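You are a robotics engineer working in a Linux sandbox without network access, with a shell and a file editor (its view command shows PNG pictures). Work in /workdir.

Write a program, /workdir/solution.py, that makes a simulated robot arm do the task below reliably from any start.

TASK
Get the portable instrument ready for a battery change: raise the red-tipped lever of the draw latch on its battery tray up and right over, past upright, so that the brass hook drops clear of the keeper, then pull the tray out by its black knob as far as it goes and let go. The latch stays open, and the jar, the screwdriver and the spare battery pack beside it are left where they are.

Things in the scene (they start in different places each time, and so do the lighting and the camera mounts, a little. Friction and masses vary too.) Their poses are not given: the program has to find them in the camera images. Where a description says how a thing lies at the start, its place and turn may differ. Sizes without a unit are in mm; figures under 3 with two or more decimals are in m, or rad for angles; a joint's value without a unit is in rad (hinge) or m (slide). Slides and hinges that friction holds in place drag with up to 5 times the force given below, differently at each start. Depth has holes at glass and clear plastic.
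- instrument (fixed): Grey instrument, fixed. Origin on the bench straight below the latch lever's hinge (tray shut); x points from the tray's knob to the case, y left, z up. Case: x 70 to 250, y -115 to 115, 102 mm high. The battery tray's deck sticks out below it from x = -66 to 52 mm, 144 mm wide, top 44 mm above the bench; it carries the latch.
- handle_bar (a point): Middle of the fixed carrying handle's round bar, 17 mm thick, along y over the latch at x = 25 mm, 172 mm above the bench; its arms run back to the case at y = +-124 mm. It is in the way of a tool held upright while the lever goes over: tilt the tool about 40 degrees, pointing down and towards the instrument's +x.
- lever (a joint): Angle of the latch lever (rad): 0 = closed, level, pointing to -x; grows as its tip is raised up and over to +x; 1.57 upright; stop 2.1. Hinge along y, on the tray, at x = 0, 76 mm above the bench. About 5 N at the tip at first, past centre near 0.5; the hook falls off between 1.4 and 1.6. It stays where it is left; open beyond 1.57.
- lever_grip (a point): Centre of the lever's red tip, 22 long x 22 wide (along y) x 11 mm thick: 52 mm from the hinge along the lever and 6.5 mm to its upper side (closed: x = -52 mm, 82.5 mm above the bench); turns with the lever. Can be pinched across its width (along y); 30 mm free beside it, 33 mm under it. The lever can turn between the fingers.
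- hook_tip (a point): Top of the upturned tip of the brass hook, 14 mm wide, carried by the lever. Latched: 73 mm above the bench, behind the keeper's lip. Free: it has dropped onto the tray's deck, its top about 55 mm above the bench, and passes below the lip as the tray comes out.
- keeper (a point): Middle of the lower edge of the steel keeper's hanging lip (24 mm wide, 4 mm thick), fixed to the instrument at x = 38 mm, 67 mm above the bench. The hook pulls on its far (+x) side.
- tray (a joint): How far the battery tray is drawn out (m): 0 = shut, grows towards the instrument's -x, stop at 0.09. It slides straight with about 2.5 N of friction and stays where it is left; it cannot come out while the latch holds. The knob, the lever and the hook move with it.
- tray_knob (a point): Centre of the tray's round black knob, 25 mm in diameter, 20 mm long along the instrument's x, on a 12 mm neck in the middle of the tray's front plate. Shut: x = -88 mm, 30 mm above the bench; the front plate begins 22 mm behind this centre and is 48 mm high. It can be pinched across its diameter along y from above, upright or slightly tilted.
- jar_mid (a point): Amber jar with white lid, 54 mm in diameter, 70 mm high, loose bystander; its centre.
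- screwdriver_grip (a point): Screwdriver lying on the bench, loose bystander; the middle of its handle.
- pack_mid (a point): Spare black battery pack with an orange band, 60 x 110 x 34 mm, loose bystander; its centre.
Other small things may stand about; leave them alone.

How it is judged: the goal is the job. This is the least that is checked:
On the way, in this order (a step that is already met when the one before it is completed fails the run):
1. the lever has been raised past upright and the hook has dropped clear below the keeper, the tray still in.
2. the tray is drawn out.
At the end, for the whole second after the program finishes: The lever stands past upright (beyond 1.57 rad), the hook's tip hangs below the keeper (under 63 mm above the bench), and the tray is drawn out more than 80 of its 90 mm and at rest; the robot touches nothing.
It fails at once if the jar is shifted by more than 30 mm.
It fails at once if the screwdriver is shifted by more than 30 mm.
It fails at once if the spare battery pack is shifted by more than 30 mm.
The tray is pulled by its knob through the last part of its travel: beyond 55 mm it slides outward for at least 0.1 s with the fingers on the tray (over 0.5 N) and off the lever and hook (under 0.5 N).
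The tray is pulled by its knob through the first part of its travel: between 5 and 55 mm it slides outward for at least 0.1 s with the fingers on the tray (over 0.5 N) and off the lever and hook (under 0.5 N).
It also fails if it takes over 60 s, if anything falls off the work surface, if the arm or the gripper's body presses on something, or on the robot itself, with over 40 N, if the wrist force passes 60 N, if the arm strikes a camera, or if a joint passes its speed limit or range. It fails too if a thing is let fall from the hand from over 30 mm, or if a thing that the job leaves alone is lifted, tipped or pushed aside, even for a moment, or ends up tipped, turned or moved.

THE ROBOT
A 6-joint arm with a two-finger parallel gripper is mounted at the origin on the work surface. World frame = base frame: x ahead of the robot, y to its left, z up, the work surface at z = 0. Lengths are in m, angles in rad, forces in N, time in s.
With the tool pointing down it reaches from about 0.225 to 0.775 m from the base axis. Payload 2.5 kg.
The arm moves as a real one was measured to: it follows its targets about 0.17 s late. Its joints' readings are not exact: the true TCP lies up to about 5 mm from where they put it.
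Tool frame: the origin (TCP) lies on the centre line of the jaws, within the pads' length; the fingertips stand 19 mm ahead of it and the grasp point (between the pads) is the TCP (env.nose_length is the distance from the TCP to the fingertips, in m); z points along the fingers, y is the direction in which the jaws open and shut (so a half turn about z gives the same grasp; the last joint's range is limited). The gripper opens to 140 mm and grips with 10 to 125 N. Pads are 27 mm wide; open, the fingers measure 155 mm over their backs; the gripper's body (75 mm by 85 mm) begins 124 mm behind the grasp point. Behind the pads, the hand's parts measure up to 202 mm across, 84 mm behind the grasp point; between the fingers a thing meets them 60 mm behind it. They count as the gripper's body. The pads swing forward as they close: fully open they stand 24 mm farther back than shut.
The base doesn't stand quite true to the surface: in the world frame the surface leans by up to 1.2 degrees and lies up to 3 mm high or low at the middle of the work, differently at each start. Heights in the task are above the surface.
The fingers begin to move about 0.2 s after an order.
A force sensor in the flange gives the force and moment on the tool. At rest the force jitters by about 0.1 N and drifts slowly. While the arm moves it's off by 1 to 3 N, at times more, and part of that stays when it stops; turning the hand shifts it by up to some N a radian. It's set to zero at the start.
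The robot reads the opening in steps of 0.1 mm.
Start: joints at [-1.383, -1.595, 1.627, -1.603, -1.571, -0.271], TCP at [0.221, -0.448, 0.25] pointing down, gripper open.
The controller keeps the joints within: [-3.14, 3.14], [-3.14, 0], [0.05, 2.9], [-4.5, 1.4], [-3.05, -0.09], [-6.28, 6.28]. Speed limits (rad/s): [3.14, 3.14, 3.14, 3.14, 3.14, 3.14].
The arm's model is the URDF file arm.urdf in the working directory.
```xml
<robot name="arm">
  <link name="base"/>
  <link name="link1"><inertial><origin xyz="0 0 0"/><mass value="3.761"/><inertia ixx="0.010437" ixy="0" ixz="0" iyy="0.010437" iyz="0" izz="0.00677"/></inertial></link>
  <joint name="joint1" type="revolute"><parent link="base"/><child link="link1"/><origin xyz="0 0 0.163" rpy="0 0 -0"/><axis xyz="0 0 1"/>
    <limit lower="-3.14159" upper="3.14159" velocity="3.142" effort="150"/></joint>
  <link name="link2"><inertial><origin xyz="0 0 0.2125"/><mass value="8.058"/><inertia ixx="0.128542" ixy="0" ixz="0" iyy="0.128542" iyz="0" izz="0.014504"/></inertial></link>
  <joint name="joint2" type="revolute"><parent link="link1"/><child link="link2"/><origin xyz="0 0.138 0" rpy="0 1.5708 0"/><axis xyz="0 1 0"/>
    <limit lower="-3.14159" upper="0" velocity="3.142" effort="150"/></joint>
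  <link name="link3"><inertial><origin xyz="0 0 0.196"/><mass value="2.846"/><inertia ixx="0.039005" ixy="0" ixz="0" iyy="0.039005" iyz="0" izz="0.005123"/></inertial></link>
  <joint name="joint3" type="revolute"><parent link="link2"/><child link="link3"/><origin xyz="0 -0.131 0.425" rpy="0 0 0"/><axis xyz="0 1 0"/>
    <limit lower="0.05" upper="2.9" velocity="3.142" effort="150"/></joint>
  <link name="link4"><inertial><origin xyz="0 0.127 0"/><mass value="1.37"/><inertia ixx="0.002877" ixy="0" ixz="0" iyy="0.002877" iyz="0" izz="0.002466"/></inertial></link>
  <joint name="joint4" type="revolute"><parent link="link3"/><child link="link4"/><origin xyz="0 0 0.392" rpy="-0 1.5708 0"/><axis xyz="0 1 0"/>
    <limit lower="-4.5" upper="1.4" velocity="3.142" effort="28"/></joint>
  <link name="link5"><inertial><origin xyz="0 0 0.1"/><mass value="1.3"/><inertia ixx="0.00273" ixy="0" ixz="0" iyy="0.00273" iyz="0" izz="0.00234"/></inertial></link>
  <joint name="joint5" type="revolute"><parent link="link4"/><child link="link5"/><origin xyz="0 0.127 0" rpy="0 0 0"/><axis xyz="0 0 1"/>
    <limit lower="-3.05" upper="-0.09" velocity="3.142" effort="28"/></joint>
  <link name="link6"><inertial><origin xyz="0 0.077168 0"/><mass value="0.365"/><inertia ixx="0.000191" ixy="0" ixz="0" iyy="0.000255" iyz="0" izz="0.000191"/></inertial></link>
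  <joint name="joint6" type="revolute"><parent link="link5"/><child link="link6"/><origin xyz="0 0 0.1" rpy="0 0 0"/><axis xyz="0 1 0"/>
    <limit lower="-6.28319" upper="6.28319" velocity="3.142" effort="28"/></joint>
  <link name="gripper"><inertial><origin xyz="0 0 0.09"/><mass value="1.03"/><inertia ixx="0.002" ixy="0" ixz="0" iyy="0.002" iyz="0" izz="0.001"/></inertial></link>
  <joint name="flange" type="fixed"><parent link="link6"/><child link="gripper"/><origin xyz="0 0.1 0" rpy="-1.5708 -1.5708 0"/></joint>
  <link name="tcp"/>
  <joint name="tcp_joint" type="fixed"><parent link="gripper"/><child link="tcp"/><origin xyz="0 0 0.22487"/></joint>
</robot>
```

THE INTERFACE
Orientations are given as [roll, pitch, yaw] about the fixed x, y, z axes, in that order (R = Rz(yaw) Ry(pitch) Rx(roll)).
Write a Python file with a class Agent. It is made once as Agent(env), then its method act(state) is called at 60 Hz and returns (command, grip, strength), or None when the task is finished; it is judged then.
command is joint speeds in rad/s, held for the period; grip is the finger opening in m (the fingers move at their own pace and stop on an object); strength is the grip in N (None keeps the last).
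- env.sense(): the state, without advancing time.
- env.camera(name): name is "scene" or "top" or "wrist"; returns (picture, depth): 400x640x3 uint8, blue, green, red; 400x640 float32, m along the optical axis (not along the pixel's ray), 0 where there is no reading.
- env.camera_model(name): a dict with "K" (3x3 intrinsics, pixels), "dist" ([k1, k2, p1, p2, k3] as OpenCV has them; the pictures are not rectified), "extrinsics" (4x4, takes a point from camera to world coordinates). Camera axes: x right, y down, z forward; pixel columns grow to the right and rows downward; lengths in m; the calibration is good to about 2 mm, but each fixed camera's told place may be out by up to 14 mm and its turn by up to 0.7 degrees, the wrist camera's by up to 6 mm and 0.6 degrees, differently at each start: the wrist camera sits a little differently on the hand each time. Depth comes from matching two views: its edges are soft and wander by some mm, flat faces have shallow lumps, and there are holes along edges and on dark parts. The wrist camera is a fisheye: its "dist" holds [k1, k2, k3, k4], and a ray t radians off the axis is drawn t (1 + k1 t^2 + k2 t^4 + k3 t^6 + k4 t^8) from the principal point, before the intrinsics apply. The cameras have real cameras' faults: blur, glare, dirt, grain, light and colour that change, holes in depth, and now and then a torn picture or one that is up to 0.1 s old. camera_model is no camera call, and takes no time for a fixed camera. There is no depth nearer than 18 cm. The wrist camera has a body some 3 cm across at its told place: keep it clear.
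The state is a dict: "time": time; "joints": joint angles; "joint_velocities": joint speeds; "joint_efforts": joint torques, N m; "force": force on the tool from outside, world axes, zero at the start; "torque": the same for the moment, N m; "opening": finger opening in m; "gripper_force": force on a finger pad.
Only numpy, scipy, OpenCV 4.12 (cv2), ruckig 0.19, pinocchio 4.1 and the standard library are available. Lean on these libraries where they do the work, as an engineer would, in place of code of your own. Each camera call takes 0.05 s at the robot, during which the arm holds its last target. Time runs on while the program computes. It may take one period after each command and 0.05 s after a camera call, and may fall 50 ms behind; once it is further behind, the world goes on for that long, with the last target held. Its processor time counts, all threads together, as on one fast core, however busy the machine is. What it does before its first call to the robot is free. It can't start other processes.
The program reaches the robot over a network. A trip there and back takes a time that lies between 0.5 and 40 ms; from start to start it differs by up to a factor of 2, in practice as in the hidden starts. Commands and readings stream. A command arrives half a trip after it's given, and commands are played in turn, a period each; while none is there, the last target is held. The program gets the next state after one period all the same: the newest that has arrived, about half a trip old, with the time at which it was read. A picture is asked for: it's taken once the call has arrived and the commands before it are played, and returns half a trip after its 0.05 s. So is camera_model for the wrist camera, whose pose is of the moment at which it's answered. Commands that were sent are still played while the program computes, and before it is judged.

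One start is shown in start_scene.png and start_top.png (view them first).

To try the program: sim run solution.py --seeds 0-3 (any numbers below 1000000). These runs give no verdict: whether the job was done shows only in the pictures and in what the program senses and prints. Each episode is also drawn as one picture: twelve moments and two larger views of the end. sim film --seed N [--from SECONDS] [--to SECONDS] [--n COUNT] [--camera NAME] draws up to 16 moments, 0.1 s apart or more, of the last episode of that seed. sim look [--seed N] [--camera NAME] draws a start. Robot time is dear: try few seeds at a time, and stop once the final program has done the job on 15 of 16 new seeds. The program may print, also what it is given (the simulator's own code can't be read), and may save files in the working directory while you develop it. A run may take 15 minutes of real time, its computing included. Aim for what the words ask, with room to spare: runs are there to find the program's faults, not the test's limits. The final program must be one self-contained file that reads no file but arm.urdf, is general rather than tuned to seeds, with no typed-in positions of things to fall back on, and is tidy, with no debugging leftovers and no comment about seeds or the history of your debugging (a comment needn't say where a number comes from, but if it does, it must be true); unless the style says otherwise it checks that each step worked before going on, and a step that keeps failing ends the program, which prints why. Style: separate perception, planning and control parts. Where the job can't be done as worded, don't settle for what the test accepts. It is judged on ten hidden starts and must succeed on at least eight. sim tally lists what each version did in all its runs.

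```bash
cd /workdir; ls -la; sim --help; sim run --help; sim film --help; sim look --help; nproc; python3 -c "import matplotlib; print(1)"
```

View /workdir/start_scene.png

View /workdir/start_top.png

```text
total 568
drwxr-xr-x  3 agent agent   4096 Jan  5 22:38 .
drwxr-xr-x 23 root  root    4096 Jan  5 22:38 ..
-rw-r--r--  1 agent agent   2854 Jan  1  1970 arm.urdf
drwxr-xr-x  2 agent agent   4096 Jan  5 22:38 pics
-rw-r--r--  1 agent agent 311728 Jan  1  1970 start_scene.png
-rw-r--r--  1 agent agent 249081 Jan  1  1970 start_top.png
usage: sim [-h] {run,look,film,tally} ...

positional arguments:
  {run,look,film,tally}

options:
  -h, --help            show this help message and exit
usage: sim run [-h] [--seeds SEEDS] [--film] program

positional arguments:
  program

options:
  -h, --help     show this help message and exit
  --seeds SEEDS
  --film
usage: sim film [-h] [--seed SEED] [--from START] [--to STOP] [--n N]
                [--camera CAMERA]

options:
  -h, --help       show this help message and exit
  --seed SEED
  --from START
  --to STOP
  --n N
  --camera CAMERA
usage: sim look [-h] [--seed SEED] [--camera CAMERA]

options:
  -h, --help       show this help message and exit
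  --seed SEED
  --camera CAMERA
4
Traceback (most recent call last):
  File "<string>", line 1, in <module>
    import matplotlib; print(1)
    ^^^^^^^^^^^^^^^^^
ModuleNotFoundError: No module named 'matplotlib'
```

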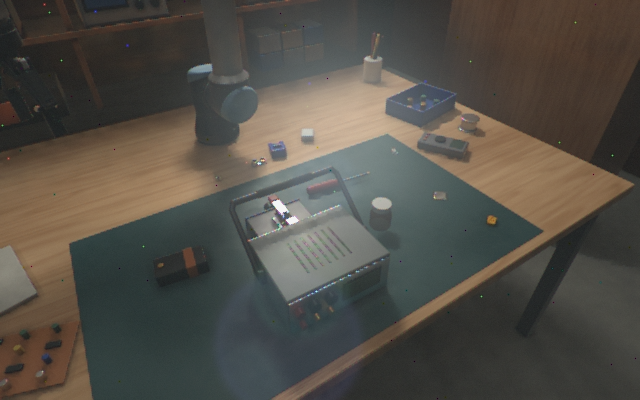

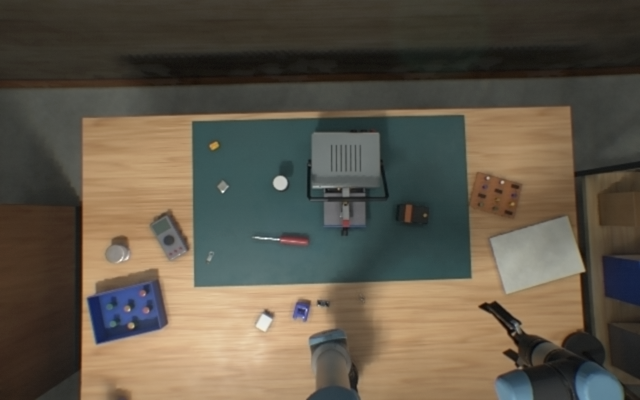

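```bash
cd /workdir; cat > probe.py <<'E'
import numpy as np, pickle, os, time
class Agent:
    def __init__(s, env): s.env=env
    def act(s, st):
        e=s.env; d={'st':st}
        for n in ('scene','top','wrist'):
            d[n]=(e.camera(n),e.camera_model(n))
        np.set_printoptions(precision=4,suppress=True)
        print(st, e.nose_length, [a for a in dir(e) if a[0]!='_'])
        for n in ('scene','top','wrist'): print(n,d[n][1])
        os.makedirs('data',exist_ok=True)
        pickle.dump(d,open('data/p_%d.pkl'%int(abs(d['top'][1]['extrinsics'][0][3])*1e6),'wb'))
        return None
E
sim run probe.py --seeds 0-5; ls data pics; sim tally
```

```text
seed 0: ran (1.48 s)
  peaks (forces smoothed over 0.04 s; joint_speed as a share of its limit): {'wrist_N': 0.03, 'joint_speed': 0.0}
  printed:
    {'time': 0.0, 'joints': array([-1.3833, -1.5945,  1.6272, -1.6035, -1.5708, -0.2713]), 'joint_velocities': array([ 0.0006, -0.0007, -0.0023, -0.0009, -0.0023,  0.0003]), 'joint_efforts': array([ -0.1753, -22.0886, -23.7076,  -2.6886,  -0.0127,   0.0177]), 'force': array([0., 0., 0.]), 'torque': array([-0.    , -0.0005,  0.0003]), 'gripper_force': 0.0, 'opening': 0.139986} 0.019 ['IKError', 'camera', 'camera_model', 'nose_length', 'sense']
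    scene {'K': array([[384.2167,   0.    , 321.6667],
           [  0.    , 384.0944, 199.2389],
           [  0.    ,   0.    ,   1.    ]]), 'dist': array([ 0.0076, -0.0499, -0.0001, -0.0005,  0.0331]), 'extrinsics': array([[ 0.54  ,  0.4972, -0.6791,  1.2285],
           [ 0.8415, -0.3027,  0.4475, -0.3655],
           [ 0.0169, -0.8131, -0.5819,  0.6585],
           [ 0.    ,  0.    ,  0.    ,  1.    ]])}
    top {'K': array([[354.7667,   0.    , 319.5   ],
           [  0.    , 354.7667, 199.5   ],
           [  0.    ,   0.    ,   1.    ]]), 'dist': array([-0.05,  0.06,  0.  ,  0.  ,  0.  ]), 'extrinsics': array([[ 0.0054, -0.9983,  0.0581,  0.5551],
           [-0.9999, -0.0047,  0.0131,  0.034 ],
           [-0.0128, -0.0581, -0.9982,  1.2802],
           [ 0.    ,  0.    ,  0.    ,  1.    ]])}
    wrist {'K': array([[213. ,   0. , 319.5],
           [  0. , 213.1, 199.5],
           [  0. ,   0. ,   1. ]]), 'dist': array([-0.0129, -0.0052,  0.    ,  0.    ]), 'extrinsics': array([[-0.8963, -0.4335, -0.0936,  0.2389],
           [-0.4435,  0.8761,  0.1891, -0.5174],
           [ 0.    ,  0.211 , -0.9775,  0.4549],
           [ 0.    ,  0.    ,  0.    ,  1.    ]])}
seed 1: ran (1.48 s)
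  peaks (forces smoothed over 0.04 s; joint_speed as a share of its limit): {'wrist_N': 0.02, 'joint_speed': 0.0}
  printed:
    {'time': 0.0, 'joints': array([-1.3833, -1.5945,  1.6272, -1.6035, -1.5708, -0.2713]), 'joint_velocities': array([-0.0002,  0.0006, -0.0019,  0.0002,  0.0027,  0.0021]), 'joint_efforts': array([  0.3957, -22.5286, -23.6601,  -2.6646,   0.071 ,   0.0413]), 'force': array([0., 0., 0.]), 'torque': array([0.0061, 0.0041, 0.0023]), 'gripper_force': 0.0, 'opening': 0.139986} 0.019 ['IKError', 'camera', 'camera_model', 'nose_length', 'sense']
    scene {'K': array([[384.2167,   0.    , 321.6667],
           [  0.    , 384.0944, 199.2389],
           [  0.    ,   0.    ,   1.    ]]), 'dist': array([ 0.0076, -0.0499, -0.0001, -0.0005,  0.0331]), 'extrinsics': array([[ 0.5519,  0.5018, -0.6661,  1.2266],
           [ 0.8336, -0.3529,  0.4248, -0.3343],
           [-0.0219, -0.7897, -0.6131,  0.6437],
           [ 0.    ,  0.    ,  0.    ,  1.    ]])}
    top {'K': array([[354.7667,   0.    , 319.5   ],
           [  0.    , 354.7667, 199.5   ],
           [  0.    ,   0.    ,   1.    ]]), 'dist': array([-0.05,  0.06,  0.  ,  0.  ,  0.  ]), 'extrinsics': array([[ 0.015 , -0.9989,  0.0451,  0.5648],
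           [-0.9997, -0.0159, -0.0198,  0.0733],
           [ 0.0205, -0.0448, -0.9988,  1.2541],
           [ 0.    ,  0.    ,  0.    ,  1.    ]])}
    wrist {'K': array([[213. ,   0. , 319.5],
           [  0. , 213.1, 199.5],
           [  0. ,   0. ,   1. ]]), 'dist': array([-0.0129, -0.0052,  0.    ,  0.    ]), 'extrinsics': array([[-0.8963, -0.4335, -0.0936,  0.2389],
           [-0.4435,  0.8761,  0.1891, -0.5174],
           [ 0.    ,  0.211 , -0.9775,  0.4549],
           [ 0.    ,  0.    ,  0.    ,  1.    ]])}
seed 2: ran (1.48 s)
  peaks (forces smoothed over 0.04 s; joint_speed as a share of its limit): {'wrist_N': 0.02, 'joint_speed': 0.0}
  printed:
    {'time': 0.0, 'joints': array([-1.3833, -1.5945,  1.6272, -1.6035, -1.5708, -0.2713]), 'joint_velocities': array([-0.0006, -0.0013,  0.0017,  0.0009,  0.0014, -0.0018]), 'joint_efforts': array([ -0.3056, -22.1004, -23.7142,  -2.6935,  -0.0171,  -0.0318]), 'force': array([0., 0., 0.]), 'torque': array([-0.0001,  0.0009,  0.0007]), 'gripper_force': 0.0, 'opening': 0.139986} 0.019 ['IKError', 'camera', 'camera_model', 'nose_length', 'sense']
    scene {'K': array([[384.2167,   0.    , 321.6667],
           [  0.    , 384.0944, 199.2389],
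           [  0.    ,   0.    ,   1.    ]]), 'dist': array([ 0.0076, -0.0499, -0.0001, -0.0005,  0.0331]), 'extrinsics': array([[ 0.5509,  0.5038, -0.6654,  1.196 ],
           [ 0.834 , -0.3013,  0.4623, -0.3344],
           [ 0.0324, -0.8096, -0.5861,  0.6433],
           [ 0.    ,  0.    ,  0.    ,  1.    ]])}
    top {'K': array([[354.7667,   0.    , 319.5   ],
           [  0.    , 354.7667, 199.5   ],
           [  0.    ,   0.    ,   1.    ]]), 'dist': array([-0.05,  0.06,  0.  ,  0.  ,  0.  ]), 'extrinsics': array([[ 0.0013, -0.9981,  0.0611,  0.5445],
           [-0.9989,  0.0016,  0.0467,  0.0219],
           [-0.0467, -0.0611, -0.997 ,  1.2622],
           [ 0.    ,  0.    ,  0.    ,  1.    ]])}
    wrist {'K': array([[213. ,   0. , 319.5],
           [  0. , 213.1, 199.5],
           [  0. ,   0. ,   1. ]]), 'dist': array([-0.0129, -0.0052,  0.    ,  0.    ]), 'extrinsics': array([[-0.8963, -0.4335, -0.0936,  0.2389],
           [-0.4435,  0.8761,  0.1891, -0.5174],
           [ 0.    ,  0.211 , -0.9775,  0.4549],
           [ 0.    ,  0.    ,  0.    ,  1.    ]])}
seed 3: ran (1.47 s)
  peaks (forces smoothed over 0.04 s; joint_speed as a share of its limit): {'wrist_N': 0.02, 'joint_speed': 0.0}
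  printed:
    {'time': 0.0, 'joints': array([-1.3833, -1.5945,  1.6272, -1.6035, -1.5708, -0.2713]), 'joint_velocities': array([-0.0013,  0.0012,  0.0007,  0.0009, -0.0007, -0.0013]), 'joint_efforts': array([ -0.4904, -22.6374, -23.6917,  -2.6222,  -0.0239,  -0.0063]), 'force': array([0., 0., 0.]), 'torque': array([-0.0048,  0.0008,  0.0037]), 'gripper_force': 0.0, 'opening': 0.139986} 0.019 ['IKError', 'camera', 'camera_model', 'nose_length', 'sense']
    scene {'K': array([[384.2167,   0.    , 321.6667],
           [  0.    , 384.0944, 199.2389],
           [  0.    ,   0.    ,   1.    ]]), 'dist': array([ 0.0076, -0.0499, -0.0001, -0.0005,  0.0331]), 'extrinsics': array([[ 0.5283,  0.5172, -0.6734,  1.2049],
           [ 0.849 , -0.3116,  0.4268, -0.3276],
           [ 0.0109, -0.7971, -0.6037,  0.6557],
           [ 0.    ,  0.    ,  0.    ,  1.    ]])}
    top {'K': array([[354.7667,   0.    , 319.5   ],
           [  0.    , 354.7667, 199.5   ],
           [  0.    ,   0.    ,   1.    ]]), 'dist': array([-0.05,  0.06,  0.  ,  0.  ,  0.  ]), 'extrinsics': array([[ 0.0153, -0.9991,  0.0385,  0.5512],
           [-0.9999, -0.0151,  0.0073,  0.029 ],
           [-0.0067, -0.0386, -0.9992,  1.2911],
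           [ 0.    ,  0.    ,  0.    ,  1.    ]])}
    wrist {'K': array([[213. ,   0. , 319.5],
           [  0. , 213.1, 199.5],
           [  0. ,   0. ,   1. ]]), 'dist': array([-0.0129, -0.0052,  0.    ,  0.    ]), 'extrinsics': array([[-0.8963, -0.4335, -0.0936,  0.2389],
           [-0.4435,  0.8761,  0.1891, -0.5174],
           [ 0.    ,  0.211 , -0.9775,  0.4549],
           [ 0.    ,  0.    ,  0.    ,  1.    ]])}
seed 4: ran (1.48 s)
  peaks (forces smoothed over 0.04 s; joint_speed as a share of its limit): {'wrist_N': 0.03, 'joint_speed': 0.0}
  printed:
    {'time': 0.0, 'joints': array([-1.3833, -1.5945,  1.6272, -1.6035, -1.5708, -0.2713]), 'joint_velocities': array([-0.0001,  0.0006,  0.0002, -0.0023, -0.0007,  0.0004]), 'joint_efforts': array([  0.3339, -22.7448, -23.6863,  -2.6485,  -0.0217,  -0.0242]), 'force': array([0., 0., 0.]), 'torque': array([ 0.0009, -0.0016,  0.0075]), 'gripper_force': 0.0, 'opening': 0.139986} 0.019 ['IKError', 'camera', 'camera_model', 'nose_length', 'sense']
    scene {'K': array([[384.2167,   0.    , 321.6667],
           [  0.    , 384.0944, 199.2389],
           [  0.    ,   0.    ,   1.    ]]), 'dist': array([ 0.0076, -0.0499, -0.0001, -0.0005,  0.0331]), 'extrinsics': array([[ 0.4979,  0.4748, -0.7257,  1.2481],
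           [ 0.8672, -0.2701,  0.4183, -0.3333],
           [ 0.0026, -0.8376, -0.5463,  0.6466],
           [ 0.    ,  0.    ,  0.    ,  1.    ]])}
    top {'K': array([[354.7667,   0.    , 319.5   ],
           [  0.    , 354.7667, 199.5   ],
           [  0.    ,   0.    ,   1.    ]]), 'dist': array([-0.05,  0.06,  0.  ,  0.  ,  0.  ]), 'extrinsics': array([[-0.0326, -0.9984,  0.0453,  0.5774],
           [-0.9995,  0.0325, -0.0022,  0.0461],
           [ 0.0008, -0.0453, -0.999 ,  1.2771],
           [ 0.    ,  0.    ,  0.    ,  1.    ]])}
    wrist {'K': array([[213. ,   0. , 319.5],
           [  0. , 213.1, 199.5],
           [  0. ,   0. ,   1. ]]), 'dist': array([-0.0129, -0.0052,  0.    ,  0.    ]), 'extrinsics': array([[-0.8963, -0.4335, -0.0936,  0.2389],
           [-0.4435,  0.8761,  0.1891, -0.5174],
           [ 0.    ,  0.211 , -0.9775,  0.4549],
           [ 0.    ,  0.    ,  0.    ,  1.    ]])}
seed 5: ran (1.48 s)
  peaks (forces smoothed over 0.04 s; joint_speed as a share of its limit): {'wrist_N': 0.02, 'joint_speed': 0.0}
  printed:
    {'time': 0.0, 'joints': array([-1.3833, -1.5945,  1.6272, -1.6035, -1.5708, -0.2713]), 'joint_velocities': array([ 0.0003,  0.0023, -0.0008, -0.0023,  0.001 ,  0.    ]), 'joint_efforts': array([ -0.3022, -22.0437, -23.7791,  -2.6631,  -0.0623,   0.0207]), 'force': array([0., 0., 0.]), 'torque': array([-0.0072, -0.0025, -0.0006]), 'gripper_force': 0.0, 'opening': 0.139986} 0.019 ['IKError', 'camera', 'camera_model', 'nose_length', 'sense']
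    scene {'K': array([[384.2167,   0.    , 321.6667],
           [  0.    , 384.0944, 199.2389],
           [  0.    ,   0.    ,   1.    ]]), 'dist': array([ 0.0076, -0.0499, -0.0001, -0.0005,  0.0331]), 'extrinsics': array([[ 0.5225,  0.4936, -0.6952,  1.2445],
           [ 0.8526, -0.2951,  0.4312, -0.3431],
           [ 0.0077, -0.8181, -0.5751,  0.646 ],
           [ 0.    ,  0.    ,  0.    ,  1.    ]])}
    top {'K': array([[354.7667,   0.    , 319.5   ],
           [  0.    , 354.7667, 199.5   ],
           [  0.    ,   0.    ,   1.    ]]), 'dist': array([-0.05,  0.06,  0.  ,  0.  ,  0.  ]), 'extrinsics': array([[-0.0123, -0.9987,  0.0498,  0.5526],
           [-0.9999,  0.0128,  0.0105,  0.0263],
           [-0.0112, -0.0497, -0.9987,  1.2824],
           [ 0.    ,  0.    ,  0.    ,  1.    ]])}
    wrist {'K': array([[213. ,   0. , 319.5],
           [  0. , 213.1, 199.5],
           [  0. ,   0. ,   1. ]]), 'dist': array([-0.0129, -0.0052,  0.    ,  0.    ]), 'extrinsics': array([[-0.8963, -0.4335, -0.0936,  0.2389],
           [-0.4435,  0.8761,  0.1891, -0.5174],
           [ 0.    ,  0.211 , -0.9775,  0.4549],
           [ 0.    ,  0.    ,  0.    ,  1.    ]])}
6 run
data:
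p_544459.pkl
p_551225.pkl
p_552552.pkl
p_555064.pkl
p_564839.pkl
p_577397.pkl

pics:
version 1, probe.py: 6 runs, on seeds 0-5; peak wrist force 0 N, highest fall 0 mm, largest shift of a thing to be left alone 0 mm
The program as it stands hasn't run.
```

```bash
cd /workdir; cat > v1.py <<'E'
import numpy as np,pickle,glob,cv2
rows=[]
for f in sorted(glob.glob('data/p_*')):
    d=pickle.load(open(f,'rb')); (im,dp),m=d['top']
    u,v=np.meshgrid(np.arange(640.),np.arange(400.))
    n=cv2.undistortPoints(np.stack([u,v],-1).reshape(-1,1,2),m['K'],m['dist']).reshape(400,640,2)
    P=np.dstack([n*dp[...,None],dp])@m['extrinsics'][:3,:3].T+m['extrinsics'][:3,3]
    h=cv2.applyColorMap(np.clip((P[...,2]+.03)/.22*255,0,255).astype('uint8'),cv2.COLORMAP_TURBO);h[dp==0]=0
    rows.append(np.vstack([cv2.resize(x[90:290,220:470],None,fx=2,fy=2,interpolation=cv2.INTER_NEAREST) for x in (im,h)]))
cv2.imwrite('o.png',np.vstack([np.hstack(rows[:3]),np.hstack(rows[3:6])]))
(im,dp),m=d['wrist'];cv2.imwrite('o2.png',np.hstack([im,cv2.applyColorMap(np.clip(dp*400,0,255).astype('uint8'),cv2.COLORMAP_TURBO)]))
E
python3 v1.py
```

View /workdir/o.png

View /workdir/o2.png

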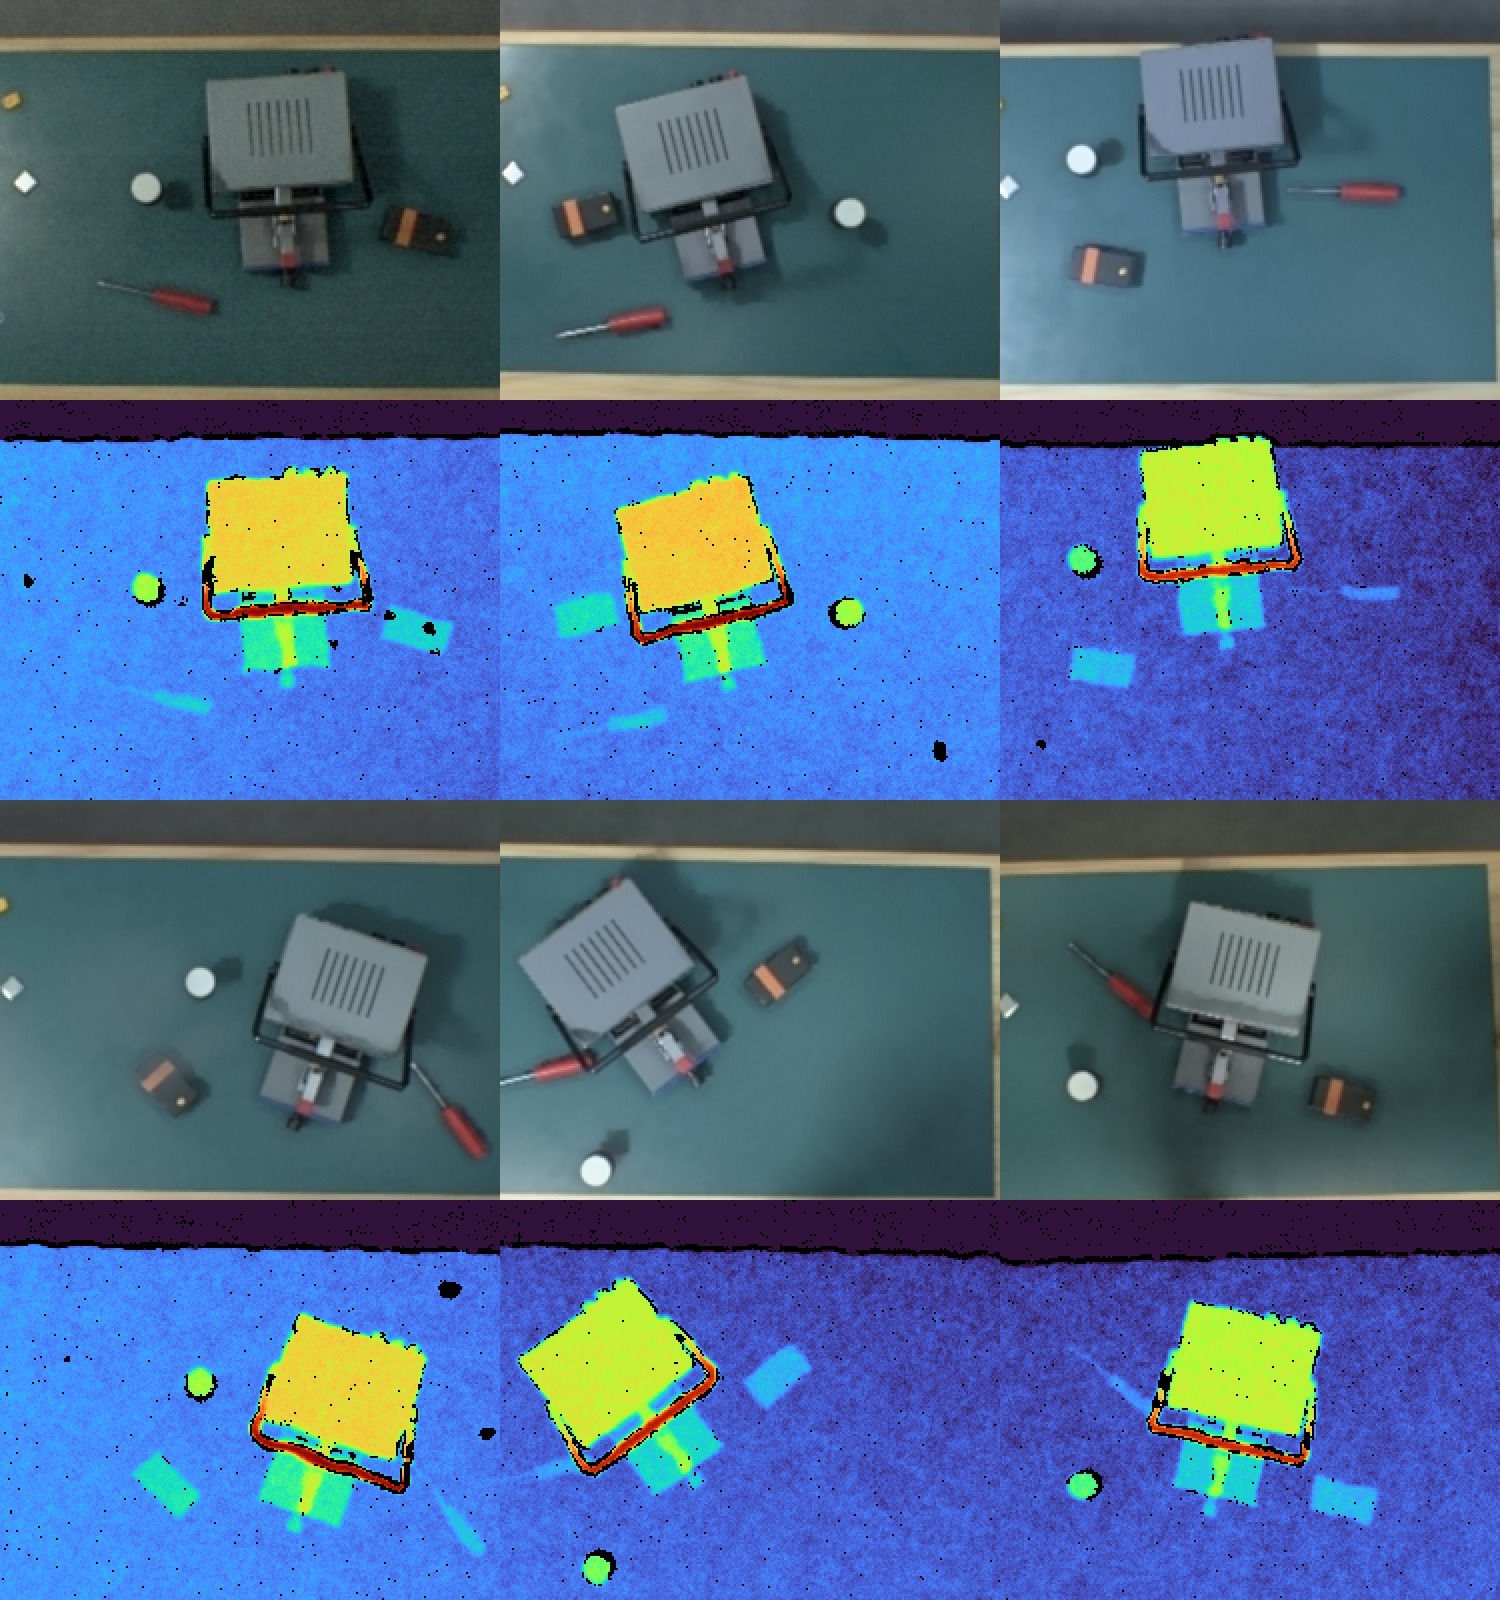

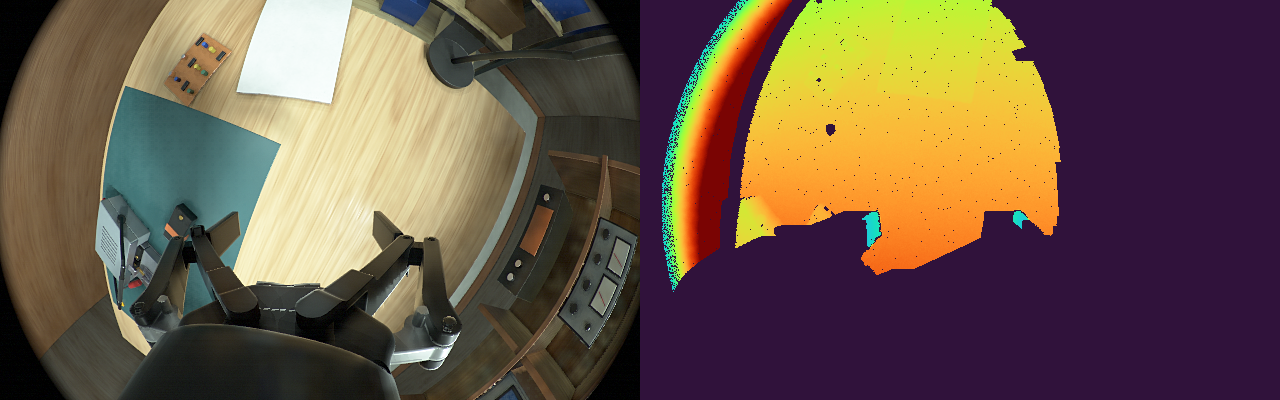

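```bash
cd /workdir; cat > base.py <<'E'
import os
import cv2
import numpy as np
import pinocchio as pin
from scipy.optimize import least_squares
from scipy.spatial.transform import Rotation
DT=1/60
def pose(R=np.eye(3),p=(0,0,0)):
    T=np.eye(4);T[:3,:3]=R;T[:3,3]=p;return T
def apply(T,p): return np.asarray(p)@T[:3,:3].T+T[:3,3]
def rays(m):
    u,v=np.meshgrid(np.arange(640.),np.arange(400.));px=np.stack([u,v],-1).reshape(-1,1,2)
    f=cv2.fisheye.undistortPoints if len(m['dist'])==4 else cv2.undistortPoints
    n=f(px,m['K'],m['dist']).reshape(400,640,2)
    return np.dstack([n,np.ones((400,640))])
def plane(P):
    keep=np.abs(P[:,2]-np.median(P[:,2]))<.03
    A=np.c_[P[:,:2],np.ones(len(P))]
    for t in (.015,.008,.006,.006):
        c=np.linalg.lstsq(A[keep],P[keep,2],rcond=None)[0];keep=np.abs(A@c-P[:,2])<t
    return c
def coarse(dp,m):
    P=apply(m['extrinsics'],rays(m)*dp[...,None])
    ok=(dp>0)&(P[...,0]>.2)&(P[...,0]<1)&(abs(P[...,1])<.55)&(P[...,2]>-.06)
    c=plane(P[ok][::10]);h=P[...,2]-P[...,:2]@c[:2]-c[2]
    mask=(ok&(abs(h-.102)<.015)).astype('uint8')
    mask=cv2.morphologyEx(mask,cv2.MORPH_CLOSE,np.ones((3,3)));mask=cv2.morphologyEx(mask,cv2.MORPH_OPEN,np.ones((9,9)))
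    n,l,s,_=cv2.connectedComponentsWithStats(mask);k=1+np.argmax(s[1:,4])
    ce=P[(l==k)&ok][:,:2].mean(0)
    b=P[ok&(abs(h-.175)<.018)&(np.linalg.norm(P[...,:2]-ce,axis=-1)<.2)][:,:2]
    x=np.linalg.svd(b-b.mean(0),full_matrices=False)[2][1];x*=np.sign(x@(ce-b.mean(0)))
    return pose(Rotation.from_euler('z',np.arctan2(x[1],x[0])).as_matrix(),[*(ce-.16*x),0])
class Kin:
    def __init__(s):
        s.m=pin.buildModelFromUrdf('arm.urdf');s.d=s.m.createData();s.f=s.m.getFrameId('tcp')
    def fk(s,q):
        pin.framesForwardKinematics(s.m,s.d,q);return s.d.oMf[s.f].homogeneous.copy()
    def ik(s,T,q):
        q=q.copy()
        for i in range(60):
            C=s.fk(q);e=np.r_[T[:3,3]-C[:3,3],pin.log3(T[:3,:3]@C[:3,:3].T)]
            if np.linalg.norm(e)<1e-6:break
            J=pin.computeFrameJacobian(s.m,s.d,q,s.f,pin.LOCAL_WORLD_ALIGNED)
            d=np.linalg.solve(J.T@J+1e-6*np.eye(6),J.T@e);q+=d*min(1,.2/abs(d).max())
        return q
def tool(I,p,tilt,sg):
    z=np.array([np.sin(tilt),0,-np.cos(tilt)]);x=sg*np.array([np.cos(tilt),0,np.sin(tilt)])
    return I@pose(np.c_[x,np.cross(z,x),z],p)
E
cat > t.py <<'E'
from base import *
import glob,pickle
np.set_printoptions(precision=4,suppress=True)
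k=Kin();ims=[]
for f in sorted(glob.glob('data/p_*')):
    d=pickle.load(open(f,'rb'));q=d['st']['joints']
    C=np.linalg.inv(k.fk(q))@d['wrist'][1]['extrinsics']
    I=coarse(d['top'][0][1],d['top'][1]);print(I[:2,3],np.degrees(np.arctan2(I[1,0],I[0,0])))
    sg=np.sign(C[0,3])
    for p,t in (((-.12,0,.16),.75),((-.052,0,.082),.75),((-.18,0,.03),0)): print('  ',k.ik(tool(I,p,t,sg),q))
    ims.append(cv2.resize(d['wrist'][0][0][180:300,180:460],None,fx=2.5,fy=2.5))
print(C)
cv2.imwrite('o.png',np.hstack([np.vstack(ims[:3]),np.vstack(ims[3:])]))
E
python3 t.py
```

View /workdir/o.png

```text
[ 0.5991 -0.0621] 2.8590497193711086
   [-0.8168 -2.0348  2.5613 -2.64   -1.0245 -0.7111]
   [-0.6401 -1.5505  2.5351 -3.1784 -1.122  -0.5433]
   [-0.4883 -1.5981  2.2345 -2.2072 -1.5708 -0.5382]
[0.5676 0.0068] 14.38945627325185
   [-0.8856 -2.1864  2.5757 -2.3334 -0.9041 -1.006 ]
   [-0.6481 -1.6635  2.6038 -3.0363 -1.0079 -0.7441]
   [-0.4422 -1.6775  2.3067 -2.2001 -1.5708 -0.6934]
[0.659  0.0051] 4.732288525653877
   [-0.505  -1.8058  2.4643 -2.8889 -1.1833 -0.4535]
   [-0.3989 -1.4084  2.3922 -3.2448 -1.2496 -0.3651]
   [-0.3035 -1.4675  2.0973 -2.2005 -1.5708 -0.3861]
[ 0.527  -0.1379] -19.70756261227042
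   [-0.8152 -2.3003  2.682  -2.6453 -1.2562 -0.3568]
   [-0.6801 -1.6778  2.6875 -3.3019 -1.344  -0.2503]
   [-0.5877 -1.761   2.3738 -2.1836 -1.5708 -0.2438]
[0.5833 0.1032] 38.69565941323597
   [-0.746  -1.9054  2.3838 -2.187  -0.8311 -1.3679]
   [-0.5456 -1.5656  2.432  -2.7462 -0.8758 -1.1083]
   [-0.3285 -1.5545  2.1912 -2.2075 -1.5708 -1.0039]
[0.5601 0.0085] -15.049550388753385
   [-0.1664 -2.0383  2.6118 -2.892  -1.6363  0.0705]
   [-0.19   -1.5682  2.5997 -3.351  -1.6203  0.0532]
   [-0.2084 -1.6909  2.3181 -2.198  -1.5708  0.0542]
[[ 0.0007 -0.9775 -0.211   0.0696]
 [ 1.      0.0007  0.0002  0.015 ]
 [-0.     -0.211   0.9775 -0.2047]
 [ 0.      0.      0.      1.    ]]
```

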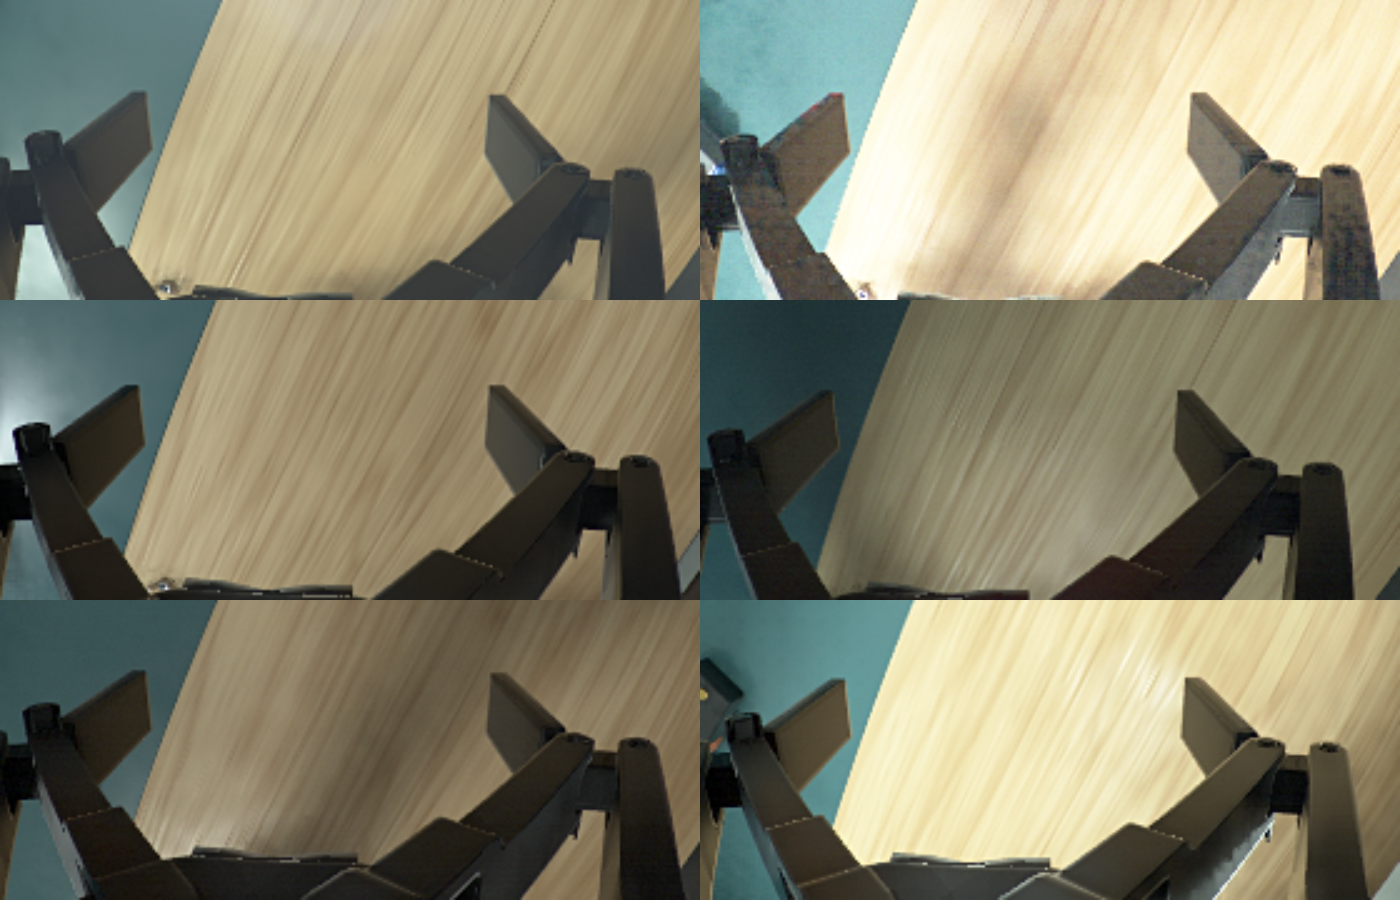

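```bash
cd /workdir; cat base.py > probe.py; cat >> probe.py <<'E'
import pickle
class Agent:
    def __init__(s,env): s.env=env;s.k=Kin();s.g=s.run();s.grip=.14
    def act(s,st):
        s.st=st;v=next(s.g,None)
        return None if v is None else (v,s.grip,30)
    def go(s,T,t):
        a=s.q.copy();b=s.k.ik(T,a);n=int(t*60)
        for i in range(1,n+1):
            u=i/n;q=a+(b-a)*u**3*(10-15*u+6*u*u);v=(q-s.q)/DT;s.q=q;yield v
        for i in range(40):yield np.zeros(6)
        print(s.st['time'],(s.q-s.st['joints']).round(4),s.st['force'].round(1),s.st['opening'])
    def shot(s): return (s.env.camera('wrist'),s.env.camera_model('wrist'),s.st)
    def run(s):
        s.q=s.st['joints'].copy();top=(s.env.camera('top'),s.env.camera_model('top'))
        I=coarse(top[0][1],top[1]);V=[s.shot()]
        yield from s.go(tool(I,(-.12,0,.25),.2,1),2.5);V.append(s.shot())
        yield from s.go(tool(I,(-.10,0,.14),.72,1),1.5);V.append(s.shot())
        s.grip=.06
        yield from s.go(tool(I,(-.085,0,.12),.72,1),1);V.append(s.shot())
        yield from s.go(tool(I,(-.11,0,.12),.15,1),1.5);V.append(s.shot())
        s.grip=.022
        yield from s.go(tool(I,(-.13,0,.12),.15,1),.5);V.append(s.shot())
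        pickle.dump((I,top,V),open('data/w_%d.pkl'%int(top[1]['extrinsics'][0][3]*1e6),'wb'))
E
sim run probe.py --seeds 0-3; cat > v2.py <<'E'
import numpy as np,pickle,glob,cv2
r=[]
for f in sorted(glob.glob('data/w_*'))[:2]:
    I,top,V=pickle.load(open(f,'rb'))
    for i in (2,4):
        im,dp=V[i][0];r.append(np.hstack([im,cv2.applyColorMap(np.clip((dp-.15)*900,0,255).astype('uint8'),cv2.COLORMAP_TURBO)]))
cv2.imwrite('o.png',np.vstack(r))
E
python3 v2.py; ls pics
```

View /workdir/o.png

```text
seed 0: ran (12.18 s, 0.05 s of it while the program computed)
  peaks (forces smoothed over 0.04 s; joint_speed as a share of its limit): {'wrist_N': 0.58, 'joint_speed': 0.38}
  printed:
    3.3417 [-0.  0. -0.  0. -0.  0.] [-6.2 -1.7 -1.7] 0.139986
    5.5833 [ 0.  0.  0. -0.  0. -0.] [-4.7 -2.5 -4.3] 0.139986
    7.325 [ 0.  0.  0. -0. -0. -0.] [-4.9 -1.1 -4.4] 0.059994
    9.5667 [ 0.  0. -0.  0. -0. -0.] [-6.6 -1.8 -1. ] 0.059994
    10.8083 [-0.  0.  0.  0. -0. -0.] [-6.2 -1.3 -1. ] 0.022018
seed 1: ran (12.13 s)
  peaks (forces smoothed over 0.04 s; joint_speed as a share of its limit): {'wrist_N': 0.7, 'joint_speed': 0.25}
  printed:
    3.2917 [ 0. -0. -0.  0. -0. -0.] [-0.3  9.   0.7] 0.139986
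    5.5333 [ 0. -0. -0. -0.  0.  0.] [-2.5  6.5  3.8] 0.139986
    7.275 [ 0.  0. -0.  0. -0.  0.] [-2.5  6.6  3. ] 0.059994
    9.5167 [ 0. -0. -0.  0. -0.  0.] [0.1 8.9 0.7] 0.059994
    10.7583 [-0. -0.  0. -0.  0. -0.] [0.3 9.  0.8] 0.022018
seed 2: ran (12.15 s, 0.05 s of it while the program computed)
  peaks (forces smoothed over 0.04 s; joint_speed as a share of its limit): {'wrist_N': 0.6, 'joint_speed': 0.35}
  printed:
    3.3417 [-0.  0.  0.  0. -0.  0.] [-0.1  1.4  0.2] 0.139986
    5.575 [ 0.  0.  0. -0.  0.  0.] [-1.2  1.7  1.1] 0.139986
    7.3083 [-0.  0.  0. -0. -0.  0.] [-1.1  2.3  1.4] 0.059994
    9.5417 [ 0. -0. -0.  0. -0.  0.] [-0.3  1.6 -0.4] 0.059994
    10.775 [-0. -0.  0.  0. -0. -0.] [-0.  2. -0.] 0.022018
seed 3: ran (12.17 s, 0.07 s of it while the program computed)
  peaks (forces smoothed over 0.04 s; joint_speed as a share of its limit): {'wrist_N': 0.63, 'joint_speed': 0.29}
  printed:
    3.3583 [ 0.  0.  0. -0.  0.  0.] [-1.8 -1.1 -0.8] 0.139986
    5.5917 [-0. -0.  0. -0.  0.  0.] [-1.7 -0.2 -1.2] 0.139986
    7.325 [-0.  0.  0. -0. -0.  0.] [-2.3 -0.4 -0.7] 0.059994
    9.5667 [ 0.  0. -0.  0. -0.  0.] [-2.3 -0.1 -0.7] 0.059994
    10.8 [-0. -0. -0.  0. -0. -0.] [-2.5  0.  -1. ] 0.022018
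seed 0 drawn, picture: /workdir/pics/film_10_0.png
seed 1 drawn, picture: /workdir/pics/film_10_1.png
seed 2 drawn, picture: /workdir/pics/film_10_2.png
seed 3 drawn, picture: /workdir/pics/film_10_3.png
4 run
film_10_0.png
film_10_1.png
film_10_2.png
film_10_3.png
```

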